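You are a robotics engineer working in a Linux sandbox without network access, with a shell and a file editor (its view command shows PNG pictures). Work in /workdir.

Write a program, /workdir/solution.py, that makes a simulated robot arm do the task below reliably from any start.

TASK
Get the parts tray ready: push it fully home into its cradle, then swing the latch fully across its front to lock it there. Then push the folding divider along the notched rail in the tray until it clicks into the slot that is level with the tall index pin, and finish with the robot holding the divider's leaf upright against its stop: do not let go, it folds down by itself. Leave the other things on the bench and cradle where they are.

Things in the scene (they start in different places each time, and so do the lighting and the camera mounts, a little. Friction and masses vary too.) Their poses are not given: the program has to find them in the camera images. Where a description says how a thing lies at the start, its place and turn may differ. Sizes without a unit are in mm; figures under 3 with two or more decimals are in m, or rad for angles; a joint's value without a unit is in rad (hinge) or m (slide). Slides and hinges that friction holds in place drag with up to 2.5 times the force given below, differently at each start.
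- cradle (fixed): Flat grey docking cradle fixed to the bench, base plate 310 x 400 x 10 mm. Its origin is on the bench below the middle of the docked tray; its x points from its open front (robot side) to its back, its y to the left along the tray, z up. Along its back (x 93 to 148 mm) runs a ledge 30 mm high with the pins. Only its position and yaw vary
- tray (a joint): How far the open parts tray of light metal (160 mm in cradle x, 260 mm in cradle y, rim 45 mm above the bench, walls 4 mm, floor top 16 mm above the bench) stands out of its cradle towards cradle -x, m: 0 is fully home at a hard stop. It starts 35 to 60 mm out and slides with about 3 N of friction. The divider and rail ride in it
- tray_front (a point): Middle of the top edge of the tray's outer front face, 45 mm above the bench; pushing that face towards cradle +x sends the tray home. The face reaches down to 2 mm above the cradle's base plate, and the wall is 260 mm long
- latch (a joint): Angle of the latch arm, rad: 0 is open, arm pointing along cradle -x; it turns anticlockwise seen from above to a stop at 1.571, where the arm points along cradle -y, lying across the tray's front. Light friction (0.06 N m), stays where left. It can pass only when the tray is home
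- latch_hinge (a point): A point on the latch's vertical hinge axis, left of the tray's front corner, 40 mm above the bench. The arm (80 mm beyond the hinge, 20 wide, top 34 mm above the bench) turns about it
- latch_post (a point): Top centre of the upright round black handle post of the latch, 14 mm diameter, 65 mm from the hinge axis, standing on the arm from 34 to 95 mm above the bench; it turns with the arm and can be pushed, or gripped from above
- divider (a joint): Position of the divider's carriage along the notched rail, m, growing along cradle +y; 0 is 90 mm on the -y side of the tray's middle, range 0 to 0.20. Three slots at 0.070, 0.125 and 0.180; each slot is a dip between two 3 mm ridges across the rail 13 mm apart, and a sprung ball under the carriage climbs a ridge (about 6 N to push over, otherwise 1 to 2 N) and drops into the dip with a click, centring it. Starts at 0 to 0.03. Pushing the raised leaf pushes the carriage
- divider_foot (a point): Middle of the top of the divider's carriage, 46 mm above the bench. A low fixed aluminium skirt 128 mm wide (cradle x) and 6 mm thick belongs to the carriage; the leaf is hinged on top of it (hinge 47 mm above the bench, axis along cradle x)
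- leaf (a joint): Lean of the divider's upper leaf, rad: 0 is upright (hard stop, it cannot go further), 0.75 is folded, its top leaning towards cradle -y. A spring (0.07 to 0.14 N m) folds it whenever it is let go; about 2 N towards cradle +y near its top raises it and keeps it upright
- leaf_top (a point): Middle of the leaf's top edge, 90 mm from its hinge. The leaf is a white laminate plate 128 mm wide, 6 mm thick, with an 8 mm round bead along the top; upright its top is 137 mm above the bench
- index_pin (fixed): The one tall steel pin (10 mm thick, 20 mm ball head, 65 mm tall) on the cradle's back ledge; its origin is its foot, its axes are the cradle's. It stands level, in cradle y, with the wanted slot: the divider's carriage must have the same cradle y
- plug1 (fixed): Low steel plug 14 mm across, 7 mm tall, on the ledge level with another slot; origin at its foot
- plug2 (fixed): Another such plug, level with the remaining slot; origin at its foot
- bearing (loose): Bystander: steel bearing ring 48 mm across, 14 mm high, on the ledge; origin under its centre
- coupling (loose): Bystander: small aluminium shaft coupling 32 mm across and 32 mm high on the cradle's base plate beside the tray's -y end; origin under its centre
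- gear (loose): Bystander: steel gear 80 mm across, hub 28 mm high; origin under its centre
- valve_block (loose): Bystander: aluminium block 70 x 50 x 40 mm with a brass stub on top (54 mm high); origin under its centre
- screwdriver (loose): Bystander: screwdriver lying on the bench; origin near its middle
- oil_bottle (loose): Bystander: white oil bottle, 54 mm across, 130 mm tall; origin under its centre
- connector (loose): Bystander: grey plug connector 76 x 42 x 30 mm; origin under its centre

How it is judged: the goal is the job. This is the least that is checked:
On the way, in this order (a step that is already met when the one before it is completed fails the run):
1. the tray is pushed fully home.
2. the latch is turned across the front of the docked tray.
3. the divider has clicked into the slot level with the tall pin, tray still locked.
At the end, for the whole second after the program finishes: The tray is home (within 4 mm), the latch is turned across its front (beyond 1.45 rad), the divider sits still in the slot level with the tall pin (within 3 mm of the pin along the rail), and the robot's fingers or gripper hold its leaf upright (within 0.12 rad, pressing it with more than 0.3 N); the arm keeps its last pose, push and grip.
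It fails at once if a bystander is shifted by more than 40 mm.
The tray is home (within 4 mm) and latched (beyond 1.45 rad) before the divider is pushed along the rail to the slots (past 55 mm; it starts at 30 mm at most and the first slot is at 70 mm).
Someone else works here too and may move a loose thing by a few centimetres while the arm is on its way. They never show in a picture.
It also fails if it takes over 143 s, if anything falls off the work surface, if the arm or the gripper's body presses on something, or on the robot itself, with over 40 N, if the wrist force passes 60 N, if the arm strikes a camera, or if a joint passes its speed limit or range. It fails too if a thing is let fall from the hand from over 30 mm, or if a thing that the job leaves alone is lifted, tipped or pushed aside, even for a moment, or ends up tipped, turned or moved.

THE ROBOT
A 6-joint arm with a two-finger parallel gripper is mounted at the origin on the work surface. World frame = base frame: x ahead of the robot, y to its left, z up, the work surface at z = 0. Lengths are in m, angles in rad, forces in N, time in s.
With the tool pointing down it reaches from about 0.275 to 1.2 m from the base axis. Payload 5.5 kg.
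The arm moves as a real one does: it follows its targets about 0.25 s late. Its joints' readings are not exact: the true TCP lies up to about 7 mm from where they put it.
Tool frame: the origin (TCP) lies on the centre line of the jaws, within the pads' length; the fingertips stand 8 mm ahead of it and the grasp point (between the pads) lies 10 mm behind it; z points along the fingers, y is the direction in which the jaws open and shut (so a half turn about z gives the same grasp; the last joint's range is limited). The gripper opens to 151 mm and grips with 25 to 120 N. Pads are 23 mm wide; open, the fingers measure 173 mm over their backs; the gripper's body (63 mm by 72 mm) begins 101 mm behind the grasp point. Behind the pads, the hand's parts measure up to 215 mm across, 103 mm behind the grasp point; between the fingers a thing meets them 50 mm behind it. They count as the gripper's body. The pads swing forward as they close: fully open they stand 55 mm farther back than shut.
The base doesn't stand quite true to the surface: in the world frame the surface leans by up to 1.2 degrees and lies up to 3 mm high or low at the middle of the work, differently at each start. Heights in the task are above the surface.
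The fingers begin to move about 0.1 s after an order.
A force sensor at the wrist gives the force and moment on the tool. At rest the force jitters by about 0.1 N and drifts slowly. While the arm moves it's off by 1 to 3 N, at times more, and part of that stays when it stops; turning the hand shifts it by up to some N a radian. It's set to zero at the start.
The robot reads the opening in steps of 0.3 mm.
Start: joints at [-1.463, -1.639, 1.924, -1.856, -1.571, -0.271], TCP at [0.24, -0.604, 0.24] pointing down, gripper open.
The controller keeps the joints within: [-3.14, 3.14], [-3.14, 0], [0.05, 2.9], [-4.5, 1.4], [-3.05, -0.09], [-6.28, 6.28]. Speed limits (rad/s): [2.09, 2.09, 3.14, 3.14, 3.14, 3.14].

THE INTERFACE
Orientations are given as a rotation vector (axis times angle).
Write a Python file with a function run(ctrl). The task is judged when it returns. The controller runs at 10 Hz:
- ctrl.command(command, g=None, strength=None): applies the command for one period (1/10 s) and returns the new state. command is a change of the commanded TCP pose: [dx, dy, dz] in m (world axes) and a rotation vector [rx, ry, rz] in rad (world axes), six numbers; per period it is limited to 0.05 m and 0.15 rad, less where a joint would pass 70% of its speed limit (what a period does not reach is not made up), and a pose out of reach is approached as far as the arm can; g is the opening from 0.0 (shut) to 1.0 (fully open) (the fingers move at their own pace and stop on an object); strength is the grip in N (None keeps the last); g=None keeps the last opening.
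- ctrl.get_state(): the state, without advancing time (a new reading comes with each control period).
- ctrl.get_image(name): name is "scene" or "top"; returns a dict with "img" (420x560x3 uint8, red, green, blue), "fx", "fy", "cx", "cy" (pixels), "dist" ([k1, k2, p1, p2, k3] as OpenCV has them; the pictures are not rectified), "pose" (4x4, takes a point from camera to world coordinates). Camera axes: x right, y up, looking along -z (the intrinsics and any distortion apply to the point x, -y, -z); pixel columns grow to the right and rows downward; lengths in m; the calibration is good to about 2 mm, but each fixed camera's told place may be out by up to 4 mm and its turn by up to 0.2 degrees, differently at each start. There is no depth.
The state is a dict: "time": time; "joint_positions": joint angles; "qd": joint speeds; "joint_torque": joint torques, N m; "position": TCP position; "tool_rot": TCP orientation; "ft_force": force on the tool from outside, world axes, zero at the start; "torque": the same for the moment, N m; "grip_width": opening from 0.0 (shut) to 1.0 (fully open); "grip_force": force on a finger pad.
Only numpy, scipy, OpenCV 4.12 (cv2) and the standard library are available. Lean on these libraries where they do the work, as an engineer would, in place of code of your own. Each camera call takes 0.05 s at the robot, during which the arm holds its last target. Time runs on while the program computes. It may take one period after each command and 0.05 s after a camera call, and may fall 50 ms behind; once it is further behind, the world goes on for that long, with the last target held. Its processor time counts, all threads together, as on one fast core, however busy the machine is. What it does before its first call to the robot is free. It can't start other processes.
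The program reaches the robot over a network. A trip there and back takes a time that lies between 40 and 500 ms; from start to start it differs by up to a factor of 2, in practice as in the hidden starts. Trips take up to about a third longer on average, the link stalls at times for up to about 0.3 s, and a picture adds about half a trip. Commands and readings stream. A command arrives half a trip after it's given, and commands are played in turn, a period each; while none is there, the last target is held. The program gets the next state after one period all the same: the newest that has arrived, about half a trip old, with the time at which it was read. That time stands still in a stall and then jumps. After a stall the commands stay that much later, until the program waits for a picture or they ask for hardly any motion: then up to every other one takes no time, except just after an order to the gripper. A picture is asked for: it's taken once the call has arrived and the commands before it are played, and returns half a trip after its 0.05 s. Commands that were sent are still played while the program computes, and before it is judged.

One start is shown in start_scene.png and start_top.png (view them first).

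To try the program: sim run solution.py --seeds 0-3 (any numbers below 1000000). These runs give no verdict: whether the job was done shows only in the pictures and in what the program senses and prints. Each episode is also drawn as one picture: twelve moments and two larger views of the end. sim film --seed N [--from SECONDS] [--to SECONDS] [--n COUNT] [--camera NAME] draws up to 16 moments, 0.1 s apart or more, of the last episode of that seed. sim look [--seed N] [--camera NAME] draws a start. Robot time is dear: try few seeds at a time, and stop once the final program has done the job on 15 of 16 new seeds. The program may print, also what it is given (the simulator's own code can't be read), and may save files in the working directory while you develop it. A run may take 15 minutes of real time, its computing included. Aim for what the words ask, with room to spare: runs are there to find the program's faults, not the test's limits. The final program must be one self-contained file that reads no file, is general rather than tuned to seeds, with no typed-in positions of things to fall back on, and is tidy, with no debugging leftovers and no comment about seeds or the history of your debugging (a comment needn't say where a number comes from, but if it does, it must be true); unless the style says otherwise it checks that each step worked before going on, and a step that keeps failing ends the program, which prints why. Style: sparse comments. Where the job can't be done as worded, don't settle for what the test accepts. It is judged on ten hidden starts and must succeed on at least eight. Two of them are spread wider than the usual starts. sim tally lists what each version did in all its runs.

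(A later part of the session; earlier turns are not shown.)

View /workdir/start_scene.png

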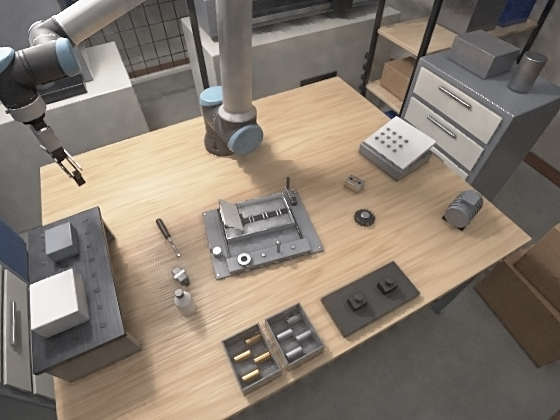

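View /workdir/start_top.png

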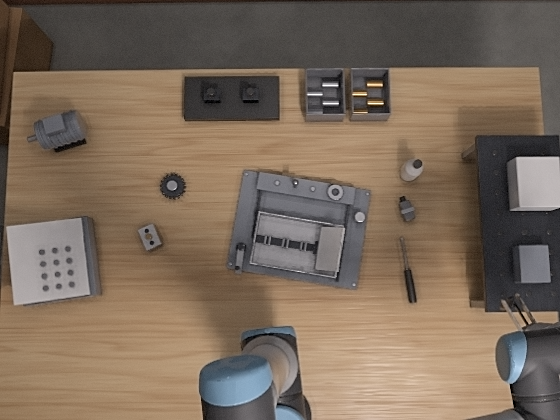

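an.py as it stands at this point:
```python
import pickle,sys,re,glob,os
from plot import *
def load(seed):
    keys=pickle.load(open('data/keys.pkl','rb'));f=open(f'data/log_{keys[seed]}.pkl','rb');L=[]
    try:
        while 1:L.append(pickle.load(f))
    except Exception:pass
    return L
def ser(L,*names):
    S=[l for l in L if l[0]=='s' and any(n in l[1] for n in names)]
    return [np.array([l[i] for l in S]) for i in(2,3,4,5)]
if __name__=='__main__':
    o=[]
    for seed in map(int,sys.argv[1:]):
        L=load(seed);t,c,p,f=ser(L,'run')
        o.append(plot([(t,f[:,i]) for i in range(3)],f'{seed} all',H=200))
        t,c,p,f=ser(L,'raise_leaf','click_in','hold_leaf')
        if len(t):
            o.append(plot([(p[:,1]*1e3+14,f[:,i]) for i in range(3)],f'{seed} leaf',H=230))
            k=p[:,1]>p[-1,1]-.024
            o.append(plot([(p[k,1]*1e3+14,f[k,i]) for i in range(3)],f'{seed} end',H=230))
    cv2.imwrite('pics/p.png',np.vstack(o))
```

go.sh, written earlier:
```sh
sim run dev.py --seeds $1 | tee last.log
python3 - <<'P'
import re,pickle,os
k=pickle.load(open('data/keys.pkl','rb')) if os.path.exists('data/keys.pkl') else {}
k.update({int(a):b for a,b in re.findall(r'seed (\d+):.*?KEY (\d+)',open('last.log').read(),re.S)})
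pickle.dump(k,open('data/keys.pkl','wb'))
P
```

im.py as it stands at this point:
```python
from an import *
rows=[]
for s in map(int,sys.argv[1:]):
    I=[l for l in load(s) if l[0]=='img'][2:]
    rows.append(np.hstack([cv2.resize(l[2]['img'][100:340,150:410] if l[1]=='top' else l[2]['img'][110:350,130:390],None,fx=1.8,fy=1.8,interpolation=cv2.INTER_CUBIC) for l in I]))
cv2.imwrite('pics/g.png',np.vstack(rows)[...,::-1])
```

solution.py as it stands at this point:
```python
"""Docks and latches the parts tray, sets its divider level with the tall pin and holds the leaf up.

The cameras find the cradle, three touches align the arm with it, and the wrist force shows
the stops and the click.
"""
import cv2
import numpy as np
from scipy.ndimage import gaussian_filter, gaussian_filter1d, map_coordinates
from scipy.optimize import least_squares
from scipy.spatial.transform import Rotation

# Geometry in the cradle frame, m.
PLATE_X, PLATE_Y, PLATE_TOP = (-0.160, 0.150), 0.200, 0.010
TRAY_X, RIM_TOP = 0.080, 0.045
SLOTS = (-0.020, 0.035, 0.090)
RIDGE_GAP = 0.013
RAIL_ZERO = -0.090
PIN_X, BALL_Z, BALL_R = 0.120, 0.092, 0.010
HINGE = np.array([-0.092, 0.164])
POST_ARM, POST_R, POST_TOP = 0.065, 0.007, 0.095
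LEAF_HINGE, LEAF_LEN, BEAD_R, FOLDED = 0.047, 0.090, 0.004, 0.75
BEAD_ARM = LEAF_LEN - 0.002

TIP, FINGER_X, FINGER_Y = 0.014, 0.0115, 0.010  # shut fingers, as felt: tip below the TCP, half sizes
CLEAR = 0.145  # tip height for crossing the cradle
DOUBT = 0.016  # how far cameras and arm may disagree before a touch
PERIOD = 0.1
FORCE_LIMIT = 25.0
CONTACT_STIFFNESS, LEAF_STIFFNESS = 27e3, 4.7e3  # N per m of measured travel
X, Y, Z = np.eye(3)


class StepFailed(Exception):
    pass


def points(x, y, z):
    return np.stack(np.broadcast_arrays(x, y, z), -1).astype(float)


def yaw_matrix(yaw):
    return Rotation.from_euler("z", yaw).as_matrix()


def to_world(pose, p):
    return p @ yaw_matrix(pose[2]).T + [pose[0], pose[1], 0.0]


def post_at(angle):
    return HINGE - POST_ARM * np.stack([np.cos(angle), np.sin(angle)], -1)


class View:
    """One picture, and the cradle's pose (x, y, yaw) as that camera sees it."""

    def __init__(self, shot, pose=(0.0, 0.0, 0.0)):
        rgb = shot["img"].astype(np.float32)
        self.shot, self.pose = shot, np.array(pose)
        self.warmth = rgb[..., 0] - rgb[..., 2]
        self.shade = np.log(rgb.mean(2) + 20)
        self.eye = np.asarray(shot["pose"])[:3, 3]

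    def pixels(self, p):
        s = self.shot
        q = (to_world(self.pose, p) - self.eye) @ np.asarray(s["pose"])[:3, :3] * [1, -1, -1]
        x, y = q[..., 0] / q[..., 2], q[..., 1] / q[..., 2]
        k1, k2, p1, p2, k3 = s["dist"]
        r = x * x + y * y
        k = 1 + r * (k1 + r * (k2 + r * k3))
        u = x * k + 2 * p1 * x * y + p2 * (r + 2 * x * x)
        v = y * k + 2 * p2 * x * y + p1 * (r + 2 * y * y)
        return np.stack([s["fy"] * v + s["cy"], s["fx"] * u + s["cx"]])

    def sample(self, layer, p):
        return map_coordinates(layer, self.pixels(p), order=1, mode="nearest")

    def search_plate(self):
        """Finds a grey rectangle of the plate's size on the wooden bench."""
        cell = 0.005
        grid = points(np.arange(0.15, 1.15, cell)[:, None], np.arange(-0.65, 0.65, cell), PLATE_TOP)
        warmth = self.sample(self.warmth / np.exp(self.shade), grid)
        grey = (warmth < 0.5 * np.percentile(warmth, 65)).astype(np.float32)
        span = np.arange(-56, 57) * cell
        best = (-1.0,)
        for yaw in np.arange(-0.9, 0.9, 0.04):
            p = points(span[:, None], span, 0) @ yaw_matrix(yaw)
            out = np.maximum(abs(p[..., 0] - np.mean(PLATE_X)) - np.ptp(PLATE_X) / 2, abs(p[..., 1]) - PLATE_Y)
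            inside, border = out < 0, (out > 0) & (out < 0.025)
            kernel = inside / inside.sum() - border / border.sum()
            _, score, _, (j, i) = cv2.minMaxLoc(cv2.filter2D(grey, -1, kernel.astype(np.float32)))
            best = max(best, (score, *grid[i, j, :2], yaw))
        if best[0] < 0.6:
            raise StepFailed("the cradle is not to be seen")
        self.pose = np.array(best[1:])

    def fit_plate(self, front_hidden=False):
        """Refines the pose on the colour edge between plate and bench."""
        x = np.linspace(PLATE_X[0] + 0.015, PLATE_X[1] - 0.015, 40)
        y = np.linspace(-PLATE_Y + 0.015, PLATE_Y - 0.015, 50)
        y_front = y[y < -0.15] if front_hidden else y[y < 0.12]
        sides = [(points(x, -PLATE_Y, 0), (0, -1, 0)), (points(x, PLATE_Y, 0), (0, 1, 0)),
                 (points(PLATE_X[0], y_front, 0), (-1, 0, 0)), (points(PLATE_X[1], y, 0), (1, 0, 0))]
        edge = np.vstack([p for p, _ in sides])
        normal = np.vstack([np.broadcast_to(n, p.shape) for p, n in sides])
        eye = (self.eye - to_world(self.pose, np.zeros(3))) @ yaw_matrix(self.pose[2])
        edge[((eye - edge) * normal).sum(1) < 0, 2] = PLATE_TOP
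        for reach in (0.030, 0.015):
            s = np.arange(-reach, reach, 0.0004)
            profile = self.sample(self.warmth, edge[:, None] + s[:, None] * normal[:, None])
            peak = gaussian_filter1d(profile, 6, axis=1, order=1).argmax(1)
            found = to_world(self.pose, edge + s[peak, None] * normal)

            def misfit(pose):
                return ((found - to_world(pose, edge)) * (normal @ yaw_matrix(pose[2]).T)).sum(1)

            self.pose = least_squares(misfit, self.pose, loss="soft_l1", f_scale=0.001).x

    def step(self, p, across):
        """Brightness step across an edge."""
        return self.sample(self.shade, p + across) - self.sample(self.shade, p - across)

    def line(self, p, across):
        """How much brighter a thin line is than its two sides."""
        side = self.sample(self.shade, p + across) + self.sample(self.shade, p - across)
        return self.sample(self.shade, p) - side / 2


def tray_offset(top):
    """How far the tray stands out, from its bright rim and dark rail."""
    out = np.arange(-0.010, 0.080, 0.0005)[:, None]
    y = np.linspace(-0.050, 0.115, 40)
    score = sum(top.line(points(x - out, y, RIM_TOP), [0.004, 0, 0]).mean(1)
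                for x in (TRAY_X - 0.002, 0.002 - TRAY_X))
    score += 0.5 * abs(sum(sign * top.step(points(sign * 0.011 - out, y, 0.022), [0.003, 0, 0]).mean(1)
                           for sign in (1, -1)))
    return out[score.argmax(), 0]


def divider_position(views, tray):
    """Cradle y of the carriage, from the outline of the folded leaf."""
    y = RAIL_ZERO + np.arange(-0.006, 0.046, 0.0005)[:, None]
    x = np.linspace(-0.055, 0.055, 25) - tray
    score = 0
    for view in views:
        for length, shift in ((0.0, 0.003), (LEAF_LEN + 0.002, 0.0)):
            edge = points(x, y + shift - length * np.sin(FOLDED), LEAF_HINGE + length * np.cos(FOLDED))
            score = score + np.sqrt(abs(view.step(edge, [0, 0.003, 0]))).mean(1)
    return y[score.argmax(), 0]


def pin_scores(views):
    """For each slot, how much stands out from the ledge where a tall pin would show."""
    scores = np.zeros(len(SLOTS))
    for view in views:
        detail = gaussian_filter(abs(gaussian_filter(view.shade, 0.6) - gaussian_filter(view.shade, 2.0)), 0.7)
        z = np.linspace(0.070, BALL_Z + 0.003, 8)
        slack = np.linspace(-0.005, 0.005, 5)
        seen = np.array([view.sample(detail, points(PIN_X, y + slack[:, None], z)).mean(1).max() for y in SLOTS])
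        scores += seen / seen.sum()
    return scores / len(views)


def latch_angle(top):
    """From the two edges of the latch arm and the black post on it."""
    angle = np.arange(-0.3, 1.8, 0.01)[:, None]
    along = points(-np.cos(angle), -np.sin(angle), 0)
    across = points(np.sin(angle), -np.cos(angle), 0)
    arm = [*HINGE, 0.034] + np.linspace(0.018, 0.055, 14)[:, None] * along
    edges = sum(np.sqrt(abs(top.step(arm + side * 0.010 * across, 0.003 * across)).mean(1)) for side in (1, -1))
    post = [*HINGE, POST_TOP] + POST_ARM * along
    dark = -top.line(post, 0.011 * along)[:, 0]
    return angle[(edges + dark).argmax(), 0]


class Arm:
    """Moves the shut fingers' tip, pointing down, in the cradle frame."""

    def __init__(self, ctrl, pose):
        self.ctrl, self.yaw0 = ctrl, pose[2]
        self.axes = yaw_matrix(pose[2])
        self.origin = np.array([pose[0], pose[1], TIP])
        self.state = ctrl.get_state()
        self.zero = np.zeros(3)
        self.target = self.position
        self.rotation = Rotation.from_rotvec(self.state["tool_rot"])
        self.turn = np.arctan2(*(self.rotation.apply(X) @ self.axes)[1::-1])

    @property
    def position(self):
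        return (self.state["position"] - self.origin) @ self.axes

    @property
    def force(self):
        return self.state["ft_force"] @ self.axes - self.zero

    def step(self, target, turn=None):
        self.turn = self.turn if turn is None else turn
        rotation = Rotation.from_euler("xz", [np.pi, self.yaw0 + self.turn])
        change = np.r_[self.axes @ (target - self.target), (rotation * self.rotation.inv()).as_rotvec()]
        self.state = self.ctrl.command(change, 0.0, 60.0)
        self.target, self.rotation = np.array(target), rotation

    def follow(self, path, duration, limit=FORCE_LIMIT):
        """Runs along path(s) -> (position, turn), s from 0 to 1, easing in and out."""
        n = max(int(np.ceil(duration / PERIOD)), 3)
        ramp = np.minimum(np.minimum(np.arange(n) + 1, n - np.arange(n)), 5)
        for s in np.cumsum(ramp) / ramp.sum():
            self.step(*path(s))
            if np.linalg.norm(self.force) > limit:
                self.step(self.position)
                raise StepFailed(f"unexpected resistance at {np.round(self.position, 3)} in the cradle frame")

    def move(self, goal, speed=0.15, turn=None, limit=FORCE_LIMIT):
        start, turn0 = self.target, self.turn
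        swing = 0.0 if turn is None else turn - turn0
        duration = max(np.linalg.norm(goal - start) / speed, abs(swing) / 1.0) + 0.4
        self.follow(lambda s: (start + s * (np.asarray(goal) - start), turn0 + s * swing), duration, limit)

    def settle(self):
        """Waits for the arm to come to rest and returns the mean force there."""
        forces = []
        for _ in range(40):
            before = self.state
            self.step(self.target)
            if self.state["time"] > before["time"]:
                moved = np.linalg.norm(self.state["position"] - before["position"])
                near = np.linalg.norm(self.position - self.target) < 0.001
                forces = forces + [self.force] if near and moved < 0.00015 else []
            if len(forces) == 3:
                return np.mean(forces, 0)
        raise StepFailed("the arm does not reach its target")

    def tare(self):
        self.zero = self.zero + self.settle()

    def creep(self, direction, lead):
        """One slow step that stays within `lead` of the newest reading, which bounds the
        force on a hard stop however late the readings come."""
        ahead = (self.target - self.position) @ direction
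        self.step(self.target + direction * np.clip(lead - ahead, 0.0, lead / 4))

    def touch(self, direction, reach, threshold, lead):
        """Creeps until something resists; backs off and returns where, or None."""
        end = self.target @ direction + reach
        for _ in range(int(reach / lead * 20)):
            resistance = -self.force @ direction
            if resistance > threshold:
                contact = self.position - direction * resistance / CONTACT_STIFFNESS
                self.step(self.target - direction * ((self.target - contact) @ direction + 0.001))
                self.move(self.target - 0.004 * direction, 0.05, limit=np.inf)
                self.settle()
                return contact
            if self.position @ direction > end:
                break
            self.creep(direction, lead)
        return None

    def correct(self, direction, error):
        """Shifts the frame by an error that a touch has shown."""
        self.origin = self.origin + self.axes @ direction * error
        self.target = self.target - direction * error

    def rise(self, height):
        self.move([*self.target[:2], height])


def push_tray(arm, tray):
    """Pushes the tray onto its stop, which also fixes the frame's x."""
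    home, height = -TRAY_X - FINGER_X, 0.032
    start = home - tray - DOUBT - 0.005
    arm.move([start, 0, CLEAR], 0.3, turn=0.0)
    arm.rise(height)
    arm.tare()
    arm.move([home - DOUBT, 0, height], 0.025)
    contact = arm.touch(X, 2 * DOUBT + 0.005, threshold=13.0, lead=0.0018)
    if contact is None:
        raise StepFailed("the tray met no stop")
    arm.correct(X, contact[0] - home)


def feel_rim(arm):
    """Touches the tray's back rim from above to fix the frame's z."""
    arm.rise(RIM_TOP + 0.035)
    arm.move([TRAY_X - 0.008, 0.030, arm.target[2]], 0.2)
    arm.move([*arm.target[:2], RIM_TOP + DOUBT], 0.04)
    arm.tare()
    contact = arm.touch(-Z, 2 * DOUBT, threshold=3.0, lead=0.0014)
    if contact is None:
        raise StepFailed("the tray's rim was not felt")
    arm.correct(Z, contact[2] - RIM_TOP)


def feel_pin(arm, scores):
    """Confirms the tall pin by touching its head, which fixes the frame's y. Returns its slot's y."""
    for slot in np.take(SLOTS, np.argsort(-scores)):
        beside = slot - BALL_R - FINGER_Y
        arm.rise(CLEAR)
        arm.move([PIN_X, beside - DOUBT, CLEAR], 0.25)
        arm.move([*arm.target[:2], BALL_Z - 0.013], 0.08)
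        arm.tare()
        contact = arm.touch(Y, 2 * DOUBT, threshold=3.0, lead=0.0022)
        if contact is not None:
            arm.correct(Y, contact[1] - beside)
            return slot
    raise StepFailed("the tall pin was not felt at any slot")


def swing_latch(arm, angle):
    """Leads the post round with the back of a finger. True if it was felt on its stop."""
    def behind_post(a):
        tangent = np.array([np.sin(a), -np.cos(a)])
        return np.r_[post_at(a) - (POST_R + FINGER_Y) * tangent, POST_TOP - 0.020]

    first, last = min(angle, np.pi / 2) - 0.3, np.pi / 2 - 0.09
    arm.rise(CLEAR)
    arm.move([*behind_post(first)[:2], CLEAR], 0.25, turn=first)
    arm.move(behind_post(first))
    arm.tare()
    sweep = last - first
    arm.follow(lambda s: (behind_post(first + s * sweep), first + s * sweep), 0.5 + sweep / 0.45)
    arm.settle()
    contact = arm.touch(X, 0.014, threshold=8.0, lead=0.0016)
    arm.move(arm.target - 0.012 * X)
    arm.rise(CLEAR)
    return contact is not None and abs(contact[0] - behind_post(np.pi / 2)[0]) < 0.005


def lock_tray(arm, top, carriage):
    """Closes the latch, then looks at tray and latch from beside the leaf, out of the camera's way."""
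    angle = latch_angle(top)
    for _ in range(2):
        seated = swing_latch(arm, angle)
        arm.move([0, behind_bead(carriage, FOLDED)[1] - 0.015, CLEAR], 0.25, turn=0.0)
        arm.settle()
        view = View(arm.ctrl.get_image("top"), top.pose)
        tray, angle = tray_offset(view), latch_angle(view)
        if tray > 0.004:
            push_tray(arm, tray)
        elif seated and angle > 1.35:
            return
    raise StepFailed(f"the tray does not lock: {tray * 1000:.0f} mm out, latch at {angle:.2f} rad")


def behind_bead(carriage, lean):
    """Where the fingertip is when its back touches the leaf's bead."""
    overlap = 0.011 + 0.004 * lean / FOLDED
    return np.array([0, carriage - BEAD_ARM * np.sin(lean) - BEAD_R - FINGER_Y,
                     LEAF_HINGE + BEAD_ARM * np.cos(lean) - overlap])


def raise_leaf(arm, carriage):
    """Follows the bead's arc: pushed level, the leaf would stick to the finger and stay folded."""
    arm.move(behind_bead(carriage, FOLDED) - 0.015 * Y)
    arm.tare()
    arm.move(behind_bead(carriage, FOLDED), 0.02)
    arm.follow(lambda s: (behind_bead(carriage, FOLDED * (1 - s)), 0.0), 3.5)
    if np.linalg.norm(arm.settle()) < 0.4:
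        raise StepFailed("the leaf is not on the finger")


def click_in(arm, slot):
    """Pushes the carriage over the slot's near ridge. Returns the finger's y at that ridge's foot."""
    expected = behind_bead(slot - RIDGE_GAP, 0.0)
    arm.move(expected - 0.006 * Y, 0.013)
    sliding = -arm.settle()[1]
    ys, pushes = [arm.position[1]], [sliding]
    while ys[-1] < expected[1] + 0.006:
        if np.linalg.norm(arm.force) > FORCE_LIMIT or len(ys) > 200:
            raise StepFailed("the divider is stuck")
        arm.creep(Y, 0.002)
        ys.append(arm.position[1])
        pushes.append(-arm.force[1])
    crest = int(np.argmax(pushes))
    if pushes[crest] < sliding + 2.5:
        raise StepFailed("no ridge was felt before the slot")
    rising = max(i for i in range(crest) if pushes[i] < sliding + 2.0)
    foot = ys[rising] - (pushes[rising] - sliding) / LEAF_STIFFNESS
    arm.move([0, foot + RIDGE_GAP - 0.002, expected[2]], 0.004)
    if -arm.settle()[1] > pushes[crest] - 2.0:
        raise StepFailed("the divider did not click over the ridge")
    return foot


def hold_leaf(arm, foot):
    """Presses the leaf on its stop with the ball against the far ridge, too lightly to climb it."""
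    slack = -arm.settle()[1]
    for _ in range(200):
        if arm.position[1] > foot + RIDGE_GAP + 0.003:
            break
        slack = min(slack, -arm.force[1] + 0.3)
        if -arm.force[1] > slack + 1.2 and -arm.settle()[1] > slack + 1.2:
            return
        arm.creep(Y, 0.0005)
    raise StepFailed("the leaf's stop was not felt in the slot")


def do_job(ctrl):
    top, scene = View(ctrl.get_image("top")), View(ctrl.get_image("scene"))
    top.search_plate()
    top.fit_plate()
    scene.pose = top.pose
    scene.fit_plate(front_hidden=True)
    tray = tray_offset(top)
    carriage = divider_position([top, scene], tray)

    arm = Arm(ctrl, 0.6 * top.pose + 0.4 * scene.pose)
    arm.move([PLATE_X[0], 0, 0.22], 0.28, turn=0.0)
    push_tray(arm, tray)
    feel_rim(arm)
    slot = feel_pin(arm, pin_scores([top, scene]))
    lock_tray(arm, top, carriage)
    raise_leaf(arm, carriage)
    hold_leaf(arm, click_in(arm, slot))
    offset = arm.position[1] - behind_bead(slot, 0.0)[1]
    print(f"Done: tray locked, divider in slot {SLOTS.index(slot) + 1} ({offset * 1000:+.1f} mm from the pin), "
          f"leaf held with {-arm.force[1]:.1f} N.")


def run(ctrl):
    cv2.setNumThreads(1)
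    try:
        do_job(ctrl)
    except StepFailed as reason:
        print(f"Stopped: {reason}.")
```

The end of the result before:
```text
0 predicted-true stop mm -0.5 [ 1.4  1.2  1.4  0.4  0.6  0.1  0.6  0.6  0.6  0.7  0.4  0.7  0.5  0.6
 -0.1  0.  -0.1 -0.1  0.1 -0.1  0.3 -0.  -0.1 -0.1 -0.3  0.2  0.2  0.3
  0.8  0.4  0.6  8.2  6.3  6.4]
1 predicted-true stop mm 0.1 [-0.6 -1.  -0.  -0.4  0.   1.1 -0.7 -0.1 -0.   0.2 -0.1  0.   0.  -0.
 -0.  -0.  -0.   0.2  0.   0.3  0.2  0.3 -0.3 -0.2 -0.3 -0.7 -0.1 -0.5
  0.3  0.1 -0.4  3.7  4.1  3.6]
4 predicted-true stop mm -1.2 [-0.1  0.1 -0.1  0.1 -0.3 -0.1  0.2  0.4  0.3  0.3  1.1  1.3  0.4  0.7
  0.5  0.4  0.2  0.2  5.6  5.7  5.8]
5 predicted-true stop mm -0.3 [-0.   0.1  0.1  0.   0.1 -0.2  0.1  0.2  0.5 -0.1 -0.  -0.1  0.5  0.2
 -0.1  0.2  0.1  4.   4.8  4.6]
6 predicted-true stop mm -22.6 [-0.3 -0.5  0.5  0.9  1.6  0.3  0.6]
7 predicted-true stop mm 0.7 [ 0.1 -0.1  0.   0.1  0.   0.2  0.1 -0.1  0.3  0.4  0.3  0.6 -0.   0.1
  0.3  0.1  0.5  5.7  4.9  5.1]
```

```bash
cd /workdir; python3 - <<'E'
s=open('solution.py').read()
def rep(a,b):
    global s
    assert s.count(a)==1,a; s=s.replace(a,b)
rep("        self.zero = np.zeros(3)\n","        self.zero = np.zeros(3)\n        self.trace = []\n")
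rep("        self.target, self.rotation = np.array(target), rotation\n","        self.target, self.rotation = np.array(target), rotation\n        self.trace.append((self.position, self.force))\n")
rep('''    def tare(self):
        self.zero = self.zero + self.settle()
''','''    def tare(self):
        """Zeroes the force at rest and starts a new trace."""
        self.zero = self.zero + self.settle()
        self.trace = [(self.position, np.zeros(3))]
''')
rep('''    contact = arm.touch(X, 2 * DOUBT + 0.005, threshold=13.0, lead=0.0018)
''','''    arm.settle()
    # Where the finger met the tray tells how much of the way is surely free.
    met = next((p[0] for (p, _), (_, f) in zip(arm.trace, arm.trace[1:]) if -f[0] > 2.0), start)
    arm.move([np.clip(met + tray - 0.004, home - DOUBT, home), 0, height], 0.02)
    contact = arm.touch(X, home + DOUBT + 0.005 - arm.target[0], threshold=13.0, lead=0.0015)
''')
rep("threshold=3.0, lead=0.0014","threshold=3.0, lead=0.0016")
rep("threshold=3.0, lead=0.0022","threshold=3.0, lead=0.003")
rep("    arm.settle()\n    contact = arm.touch(X, 0.014, threshold=8.0, lead=0.0016)","    contact = arm.touch(X, 0.014, threshold=8.0, lead=0.0018)")
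rep("arm.creep(Y, 0.002)","arm.creep(Y, 0.0025)")
rep('''    arm.move([0, foot + RIDGE_GAP - 0.002, expected[2]], 0.004)
    if -arm.settle()[1] > pushes[crest] - 2.0:
        raise StepFailed("the divider did not click over the ridge")
    return foot
''','''    arm.move([0, foot + RIDGE_GAP - 0.0015, expected[2]], 0.004)
    slack = -arm.settle()[1]
    if slack > pushes[crest] - 2.0:
        raise StepFailed("the divider did not click over the ridge")
    return foot + RIDGE_GAP, slack
''')
rep('''"""Pushes the carriage over the slot's near ridge. Returns the finger's y at that ridge's foot."""''','''"""Pushes the carriage over the slot's near ridge. Returns the finger's y at which the leaf
    should meet its stop, and the force of the leaf's spring."""''')
rep("def hold_leaf(arm, foot):","def hold_leaf(arm, seat, slack):")
rep('''    slack = -arm.settle()[1]
    for _ in range(200):
        if arm.position[1] > foot + RIDGE_GAP + 0.003:''','''    for _ in range(200):
        if arm.position[1] > seat + 0.003:''')
rep("if -arm.force[1] > slack + 1.2 and -arm.settle()[1] > slack + 1.2:","if -arm.force[1] > slack + 1.5 and -arm.settle()[1] > slack + 1.5:")
rep("arm.creep(Y, 0.0005)","arm.creep(Y, 0.0006)")
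rep("hold_leaf(arm, click_in(arm, slot))","hold_leaf(arm, *click_in(arm, slot))")
rep("abs(swing) / 1.0","abs(swing) / TURN_SPEED")
rep("PERIOD = 0.1\n","PERIOD = 0.1\nTURN_SPEED = 1.0\n")
open('solution.py','w').write(s)
E
python3 mkdev.py; time bash go.sh 100,102; python3 an.py 100 102
```

View /workdir/pics/p.png

```text
seed 100: ran (101.53 s, 0.27 s of it while the program computed)
  peaks (forces smoothed over 0.04 s; joint_speed as a share of its limit): {'wrist_N': 26.09, 'joint_speed': 0.36}
  printed:
    KEY 3640540
      tray_offset 0.0485;corr [1. 0. 0.] 1.6 t 21.3
    corr [0. 0. 1.] -2.3 t 37.1
      pin_scores [0.1642 0.7163 0.1195];corr [0. 1. 0.] 3.4 t 49.0
      feel_pin 0.035;  latch_angle 0.24;  swing_latch 1.0;  tray_offset 0.001;  latch_angle 1.58;  click_in [0.0206 2.0578];Done: tray locked, divider in slot 2 (+0.4 mm from the pin), leaf held with 3.8 N.
    t_end 98.3 carriage by finger 35.44 F [-0.9 -3.8  1.8]
    1 s later [-1.  -4.2  1.8]
seed 102: ran (95.5 s, 0.27 s of it while the program computed)
  peaks (forces smoothed over 0.04 s; joint_speed as a share of its limit): {'wrist_N': 34.85, 'joint_speed': 0.36}
  printed:
    KEY 3258092
      tray_offset 0.0505;corr [1. 0. 0.] 1.1 t 18.9
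    corr [0. 0. 1.] -1.2 t 34.2
      pin_scores [0.1122 0.5801 0.3078];corr [0. 1. 0.] -5.9 t 43.7
      feel_pin 0.035;  latch_angle 0.25;  swing_latch 1.0;  tray_offset 0.0005;  latch_angle 1.54;  click_in [0.0205 1.7084];Done: tray locked, divider in slot 2 (+0.1 mm from the pin), leaf held with 3.7 N.
    t_end 92.2 carriage by finger 35.07 F [ 0.1 -3.7  1.5]
    1 s later [-0.  -4.1  1.5]
seed 100 drawn, picture: /workdir/pics/film_47_100.png
seed 102 drawn, picture: /workdir/pics/film_47_102.png
2 run

real	2m53.176s
user	0m0.109s
sys	0m0.029s
```

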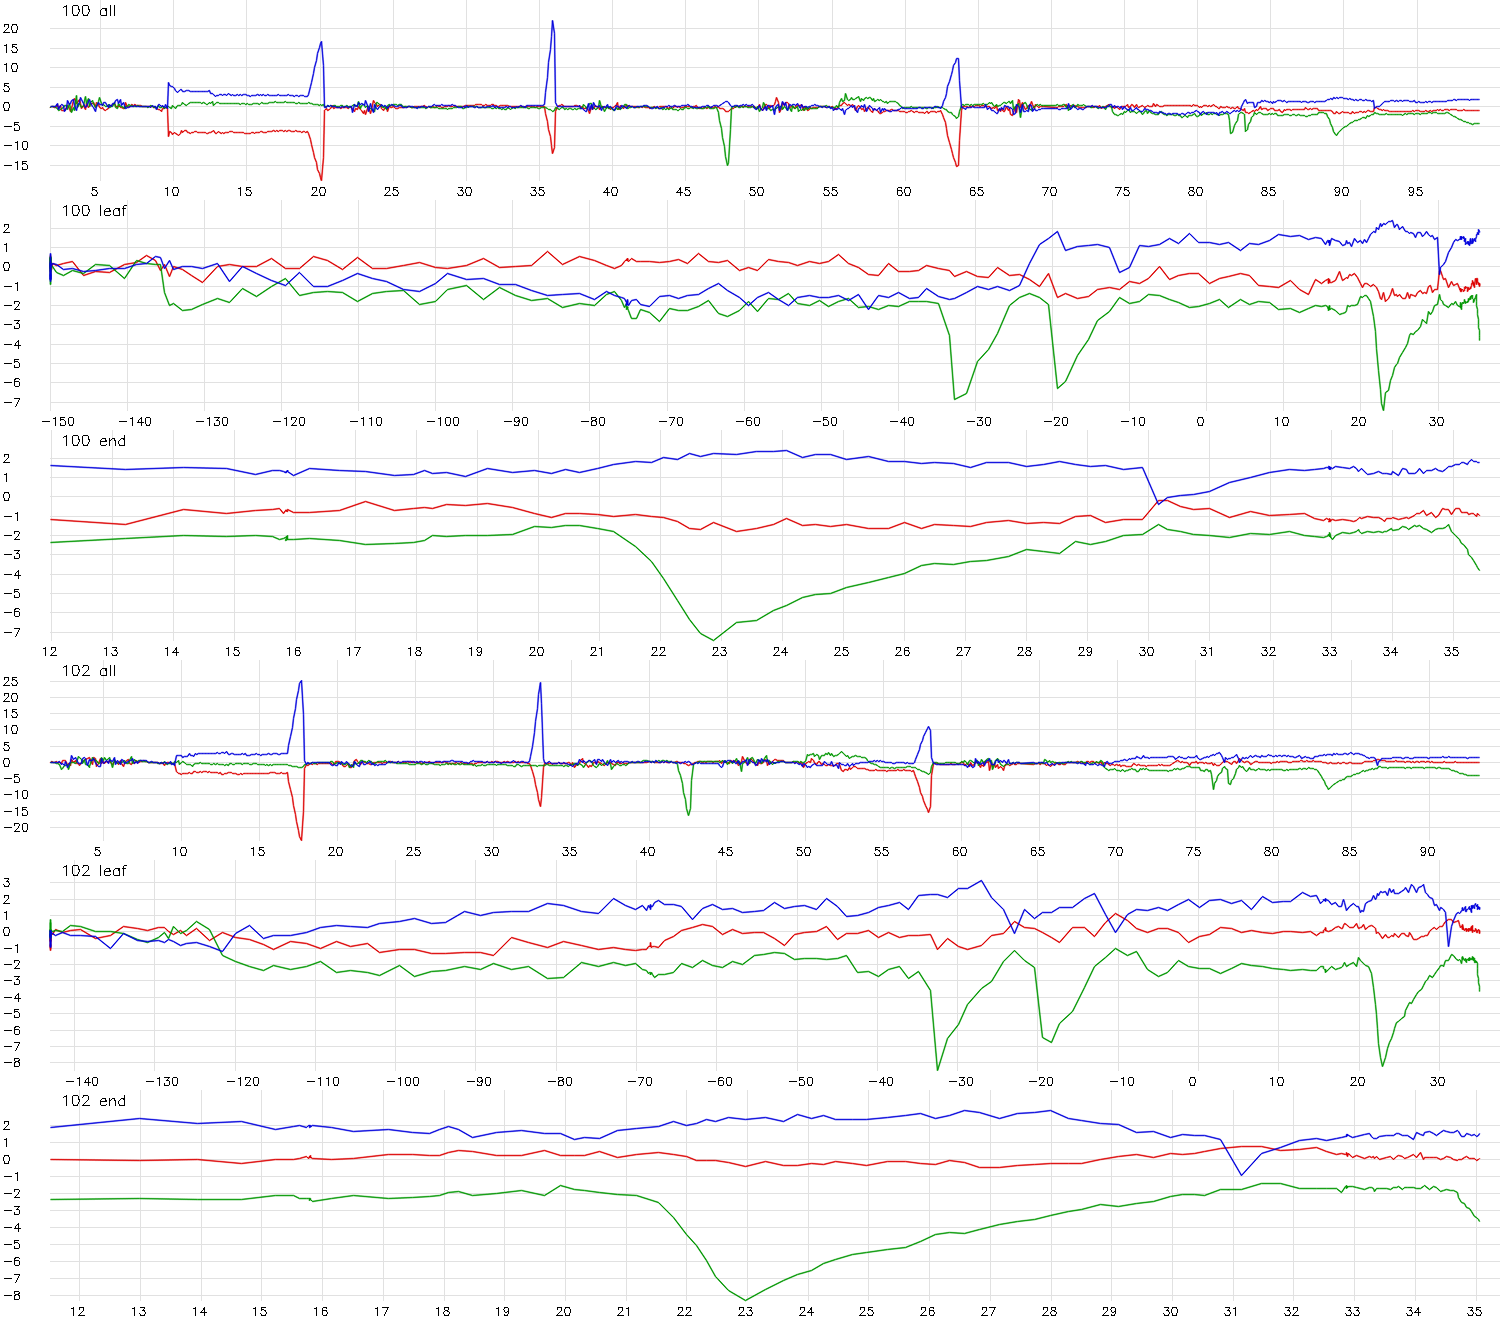

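```bash
cd /workdir; python3 - <<'E'
from an import *
for s in (6,7,100,102):
    L=load(s);t,c,p,f=ser(L,'run');a=((c-p)[-1]*1e3).round(2),f[-1].round(1)
    S=[l for l in L if l[0]=='s' and l[1][:2]==['settle','push_tray']]
    print(s,'hold deflection',*a, 'tray',[((l[3]-l[4])*1e3).round(2) for l in S[-1:]])
E
md5sum solution.py; sim run solution.py --seeds 200-203; sim run solution.py --seeds 204-207
```

```text
6 hold deflection [-0.12  0.32 -0.14] [-1.1 -3.7  1.7] tray []
7 hold deflection [-0.16  0.3  -0.16] [-0.3 -4.1  1.6] tray []
100 hold deflection [-0.01  0.33 -0.05] [-1.  -4.2  1.8] tray [array([ 0.59, -0.09,  0.28])]
102 hold deflection [-0.18  0.33 -0.15] [-0.  -4.1  1.5] tray [array([0.17, 0.02, 0.04])]
cbb618c75bb70eb0e440e08f2cb63fcc  solution.py
seed 200: ran (91.6 s, 0.43 s of it while the program computed)
  peaks (forces smoothed over 0.04 s; joint_speed as a share of its limit): {'wrist_N': 33.66, 'joint_speed': 0.33}
  printed:
    Done: tray locked, divider in slot 2 (+0.7 mm from the pin), leaf held with 3.7 N.
seed 201: ran (90.97 s, 0.46 s of it while the program computed)
  peaks (forces smoothed over 0.04 s; joint_speed as a share of its limit): {'wrist_N': 28.64, 'joint_speed': 0.39}
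  printed:
    Done: tray locked, divider in slot 1 (-0.4 mm from the pin), leaf held with 3.9 N.
seed 202: ran (95.02 s, 0.44 s of it while the program computed)
  peaks (forces smoothed over 0.04 s; joint_speed as a share of its limit): {'wrist_N': 30.41, 'joint_speed': 0.31}
  printed:
    Done: tray locked, divider in slot 2 (+0.4 mm from the pin), leaf held with 3.4 N.
seed 203: ran (93.55 s, 0.23 s of it while the program computed)
  peaks (forces smoothed over 0.04 s; joint_speed as a share of its limit): {'wrist_N': 27.59, 'joint_speed': 0.31}
  printed:
    Done: tray locked, divider in slot 3 (+1.3 mm from the pin), leaf held with 3.9 N.
seed 200 drawn, picture: /workdir/pics/film_51_200.png
seed 201 drawn, picture: /workdir/pics/film_51_201.png
seed 202 drawn, picture: /workdir/pics/film_51_202.png
seed 203 drawn, picture: /workdir/pics/film_51_203.png
4 run
seed 204: ran (83.18 s, 0.53 s of it while the program computed)
  peaks (forces smoothed over 0.04 s; joint_speed as a share of its limit): {'wrist_N': 37.98, 'joint_speed': 0.35}
  printed:
    Done: tray locked, divider in slot 1 (-0.1 mm from the pin), leaf held with 3.5 N.
seed 205: ran (88.0 s, 0.55 s of it while the program computed)
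  peaks (forces smoothed over 0.04 s; joint_speed as a share of its limit): {'wrist_N': 28.99, 'joint_speed': 0.37}
  printed:
    Done: tray locked, divider in slot 1 (+0.3 mm from the pin), leaf held with 3.5 N.
seed 206: ran (86.45 s, 0.53 s of it while the program computed)
  peaks (forces smoothed over 0.04 s; joint_speed as a share of its limit): {'wrist_N': 31.47, 'joint_speed': 0.35}
  printed:
    Done: tray locked, divider in slot 1 (+0.8 mm from the pin), leaf held with 3.2 N.
seed 207: ran (101.78 s, 0.53 s of it while the program computed)
  peaks (forces smoothed over 0.04 s; joint_speed as a share of its limit): {'wrist_N': 29.51, 'joint_speed': 0.39}
  printed:
    Done: tray locked, divider in slot 1 (+0.1 mm from the pin), leaf held with 3.9 N.
seed 204 drawn, picture: /workdir/pics/film_55_204.png
seed 205 drawn, picture: /workdir/pics/film_55_205.png
seed 206 drawn, picture: /workdir/pics/film_55_206.png
seed 207 drawn, picture: /workdir/pics/film_55_207.png
4 run
```

```bash
cd /workdir; sim run solution.py --seeds 208-211; sim run solution.py --seeds 212-215; md5sum solution.py; sim tally
python3 - <<'E'
import cv2,glob,numpy as np
T=[];U=[]
for s in range(200,216):
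    im=cv2.imread(sorted(glob.glob(f'pics/film_*_{s}.png'))[-1])
    c=cv2.resize(im[820:1000,780:1020],None,fx=2,fy=2,interpolation=cv2.INTER_CUBIC);cv2.putText(c,str(s),(5,20),0,.7,(0,0,255),2);T.append(c)
    U.append(np.vstack([cv2.resize(im[:225,:300][60:190,60:240],(360,260)),cv2.resize(im[675:,600:][120:380,120:480],(360,260))]))
cv2.imwrite('pics/g.png',np.vstack([np.hstack(T[i*4:i*4+4]) for i in range(4)]))
cv2.imwrite('pics/p.png',cv2.resize(np.vstack([np.hstack(U[i*4:i*4+4]) for i in range(4)]),None,fx=.95,fy=.95))
E
```

View /workdir/pics/g.png

View /workdir/pics/p.png

```text
seed 208: ran (93.21 s, 0.57 s of it while the program computed)
  peaks (forces smoothed over 0.04 s; joint_speed as a share of its limit): {'wrist_N': 31.07, 'joint_speed': 0.34}
  printed:
    Done: tray locked, divider in slot 3 (-0.4 mm from the pin), leaf held with 3.8 N.
seed 209: ran (92.07 s, 1.09 s of it while the program computed)
  peaks (forces smoothed over 0.04 s; joint_speed as a share of its limit): {'wrist_N': 27.98, 'joint_speed': 0.32}
  printed:
    Done: tray locked, divider in slot 1 (+0.5 mm from the pin), leaf held with 4.0 N.
seed 210: ran (95.39 s, 1.0 s of it while the program computed)
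  peaks (forces smoothed over 0.04 s; joint_speed as a share of its limit): {'wrist_N': 31.17, 'joint_speed': 0.3}
  printed:
    Done: tray locked, divider in slot 3 (+0.8 mm from the pin), leaf held with 3.4 N.
seed 211: ran (97.4 s, 1.07 s of it while the program computed)
  peaks (forces smoothed over 0.04 s; joint_speed as a share of its limit): {'wrist_N': 32.78, 'joint_speed': 0.3}
  printed:
    Done: tray locked, divider in slot 1 (+0.5 mm from the pin), leaf held with 3.5 N.
seed 208 drawn, picture: /workdir/pics/film_59_208.png
seed 209 drawn, picture: /workdir/pics/film_59_209.png
seed 210 drawn, picture: /workdir/pics/film_59_210.png
seed 211 drawn, picture: /workdir/pics/film_59_211.png
4 run
seed 212: ran (83.92 s, 0.5 s of it while the program computed)
  peaks (forces smoothed over 0.04 s; joint_speed as a share of its limit): {'wrist_N': 32.15, 'joint_speed': 0.3}
  printed:
    Done: tray locked, divider in slot 2 (+0.4 mm from the pin), leaf held with 3.5 N.
seed 213: ran (87.49 s, 0.4 s of it while the program computed)
  peaks (forces smoothed over 0.04 s; joint_speed as a share of its limit): {'wrist_N': 28.95, 'joint_speed': 0.39}
  printed:
    Done: tray locked, divider in slot 3 (+0.6 mm from the pin), leaf held with 3.5 N.
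seed 214: ran (92.15 s, 0.72 s of it while the program computed)
  peaks (forces smoothed over 0.04 s; joint_speed as a share of its limit): {'wrist_N': 34.49, 'joint_speed': 0.31}
  printed:
    Done: tray locked, divider in slot 1 (-0.1 mm from the pin), leaf held with 3.9 N.
seed 215: ran (94.43 s, 0.32 s of it while the program computed)
  peaks (forces smoothed over 0.04 s; joint_speed as a share of its limit): {'wrist_N': 24.15, 'joint_speed': 0.28}
  printed:
    Done: tray locked, divider in slot 3 (+0.4 mm from the pin), leaf held with 3.8 N.
seed 212 drawn, picture: /workdir/pics/film_63_212.png
seed 213 drawn, picture: /workdir/pics/film_63_213.png
seed 214 drawn, picture: /workdir/pics/film_63_214.png
seed 215 drawn, picture: /workdir/pics/film_63_215.png
4 run
cbb618c75bb70eb0e440e08f2cb63fcc  solution.py
version 1, cap.py: 4 runs, on seeds 0-3; peak wrist force 0 N, highest fall 0 mm, largest shift of a thing to be left alone 0 mm
version 2, cap.py: 20 runs, on seeds 4-23; peak wrist force 0 N, highest fall 0 mm, largest shift of a thing to be left alone 0 mm
version 3, exp1.py: 1 runs, on seeds 3; peak wrist force 61 N, highest fall 0 mm, largest shift of a thing to be left alone 0 mm
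version 4, exp2.py: 1 runs, on seeds 3; peak wrist force 42 N, highest fall 0 mm, largest shift of a thing to be left alone 0 mm
version 5, dev.py: 2 runs, on seeds 0-1; peak wrist force 42 N, highest fall 0 mm, largest shift of a thing to be left alone 0 mm
version 6, dev.py: 4 runs, on seeds 4-7; peak wrist force 33 N, highest fall 0 mm, largest shift of a thing to be left alone 0 mm
version 7, dev.py: 2 runs, on seeds 6-7; peak wrist force 26 N, highest fall 0 mm, largest shift of a thing to be left alone 0 mm
version 8, solution.py: 4 runs, on seeds 100-103; peak wrist force 40 N, highest fall 0 mm, largest shift of a thing to be left alone 0 mm
version 9, lat.py: 7 runs, on seeds 0,6-7,100-103; peak wrist force 0 N, highest fall 0 mm, largest shift of a thing to be left alone 0 mm
version 10, dev.py: 2 runs, on seeds 100,102; peak wrist force 35 N, highest fall 0 mm, largest shift of a thing to be left alone 0 mm
version 11, solution.py as it stands: 16 runs, on seeds 200-215; peak wrist force 38 N, highest fall 0 mm, largest shift of a thing to be left alone 0 mm
```

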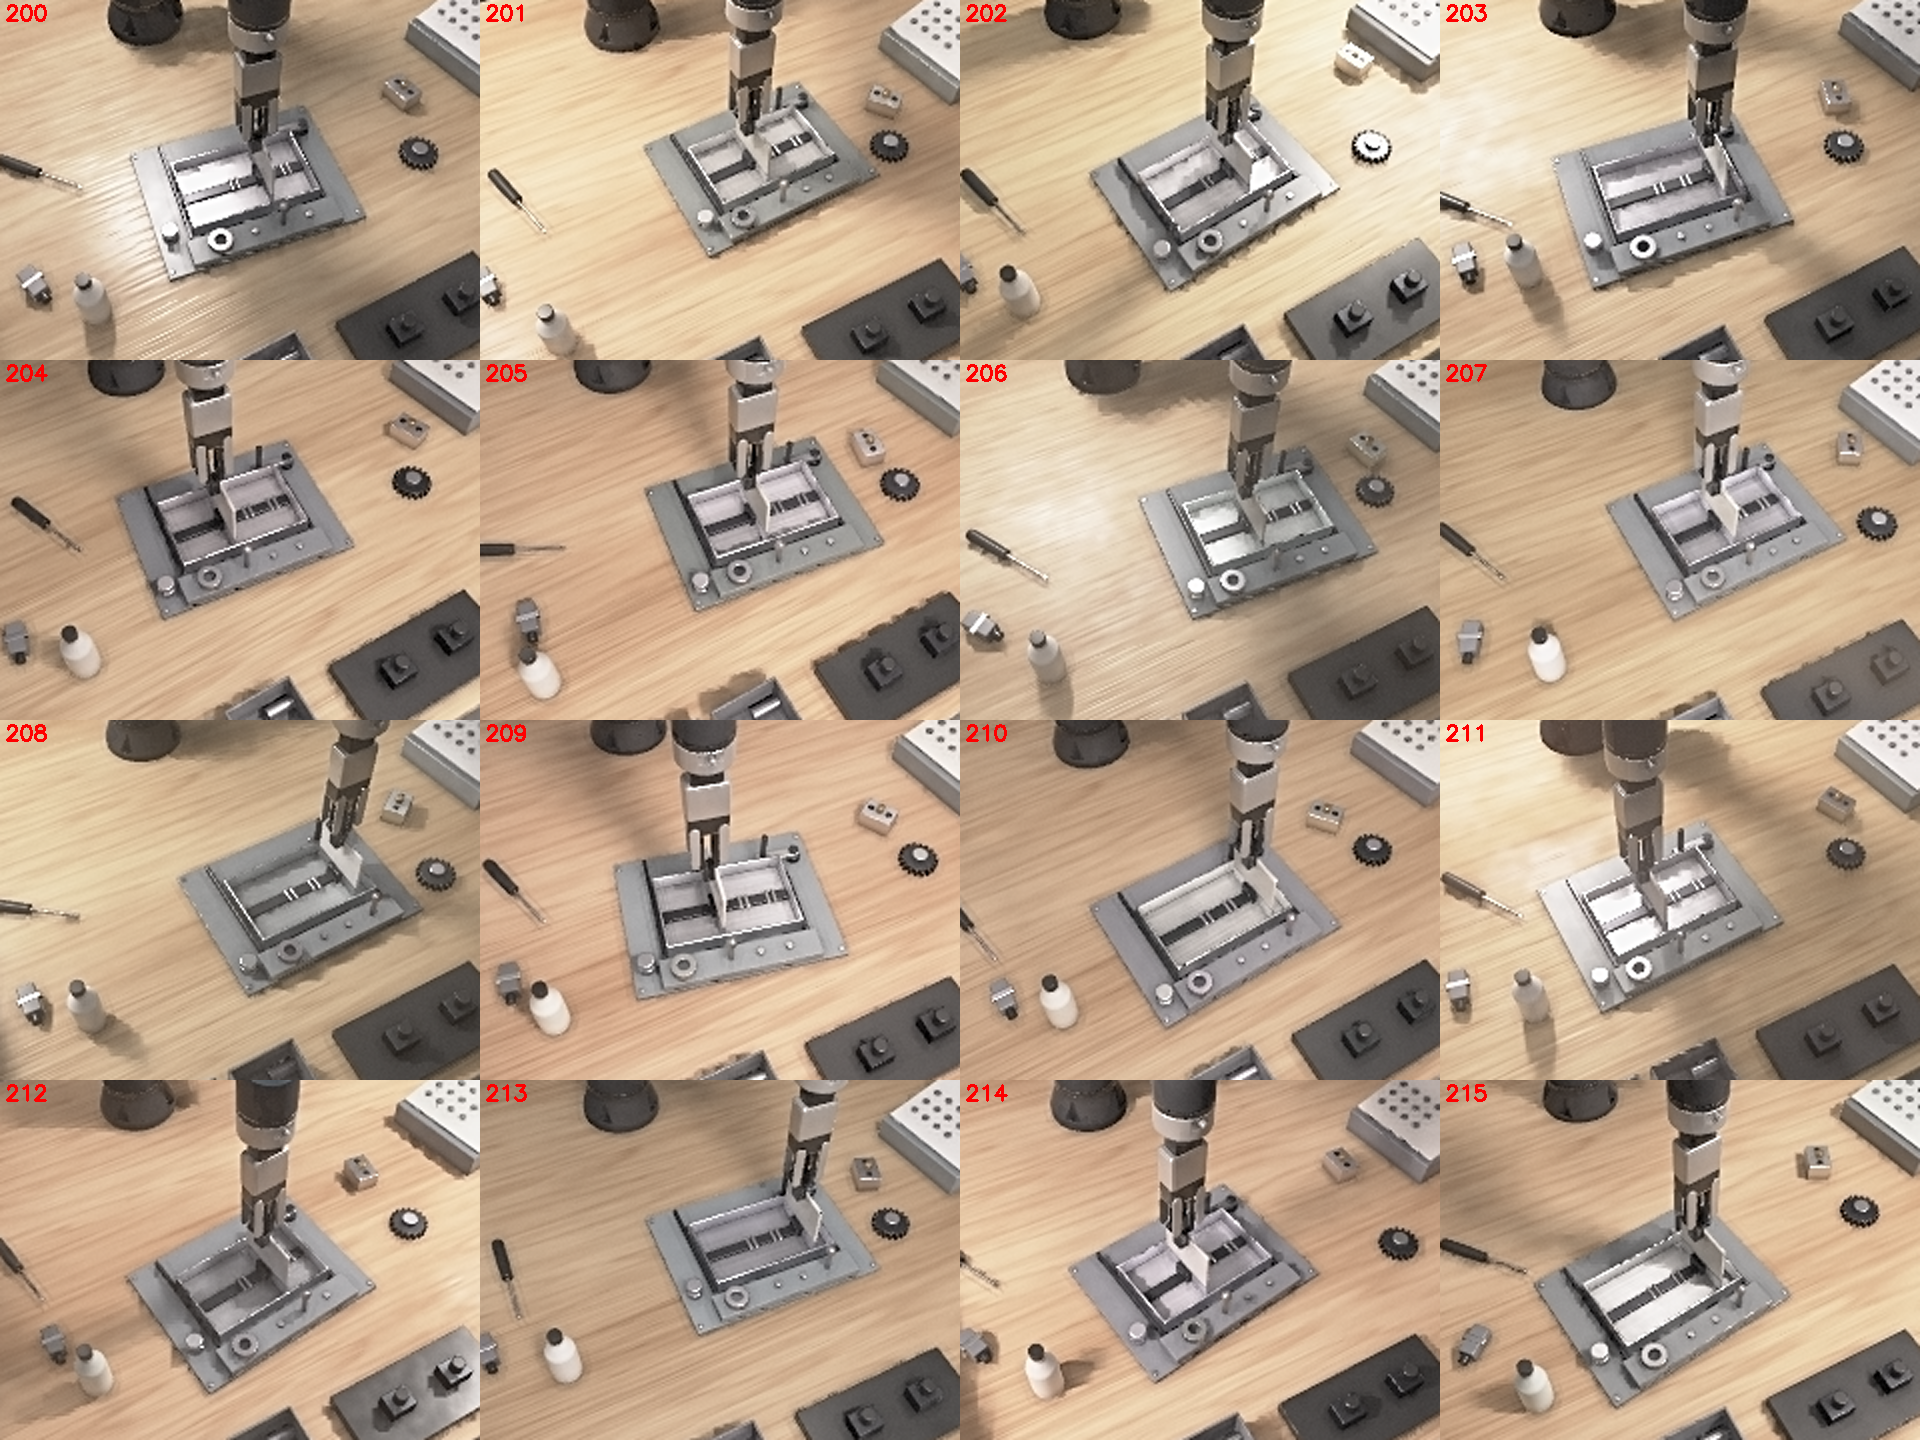

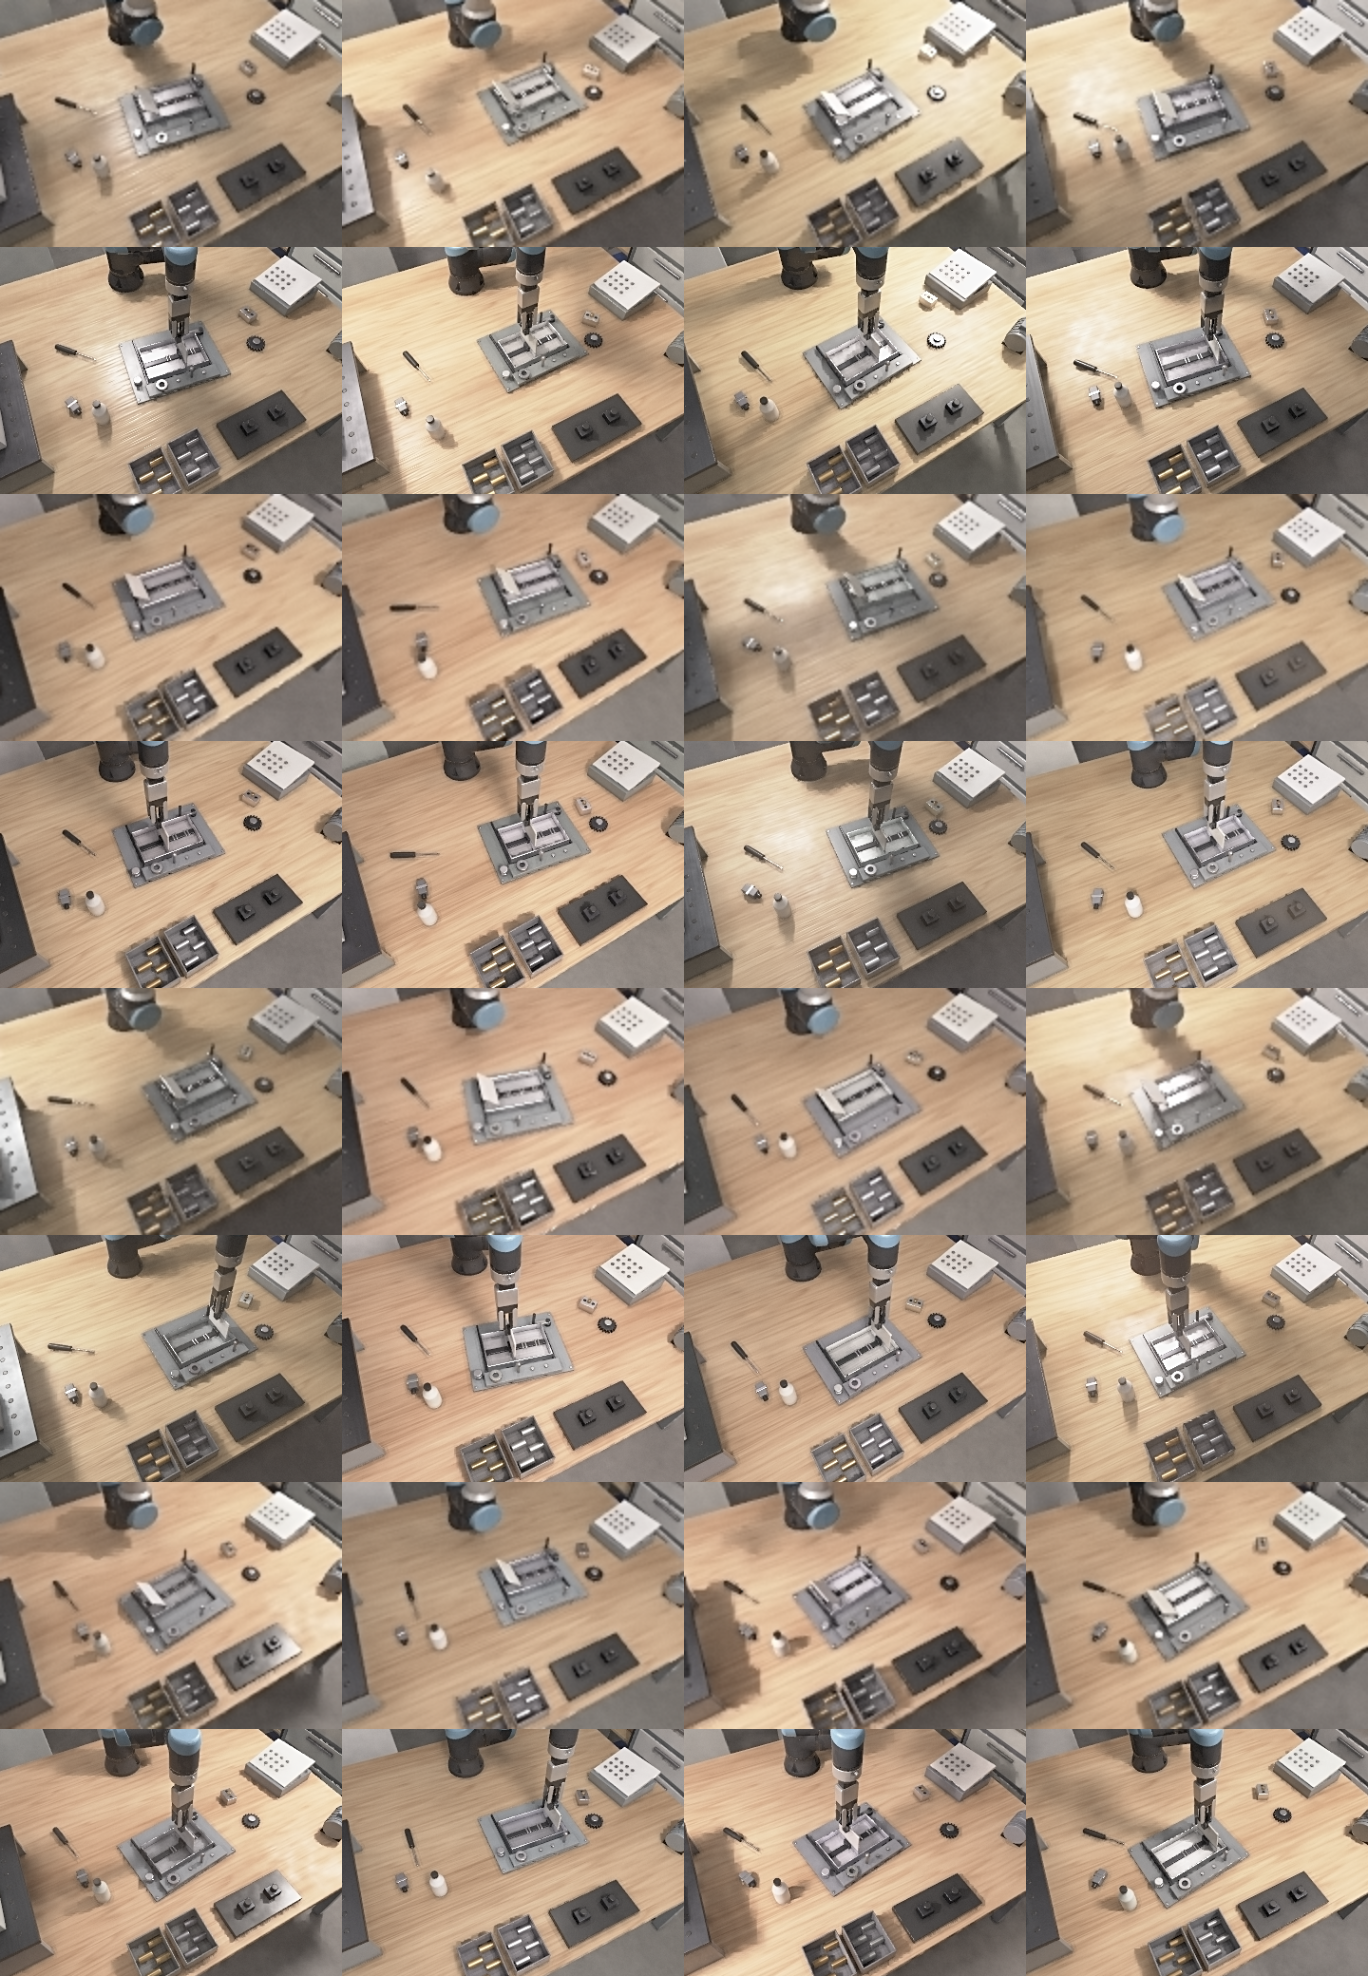

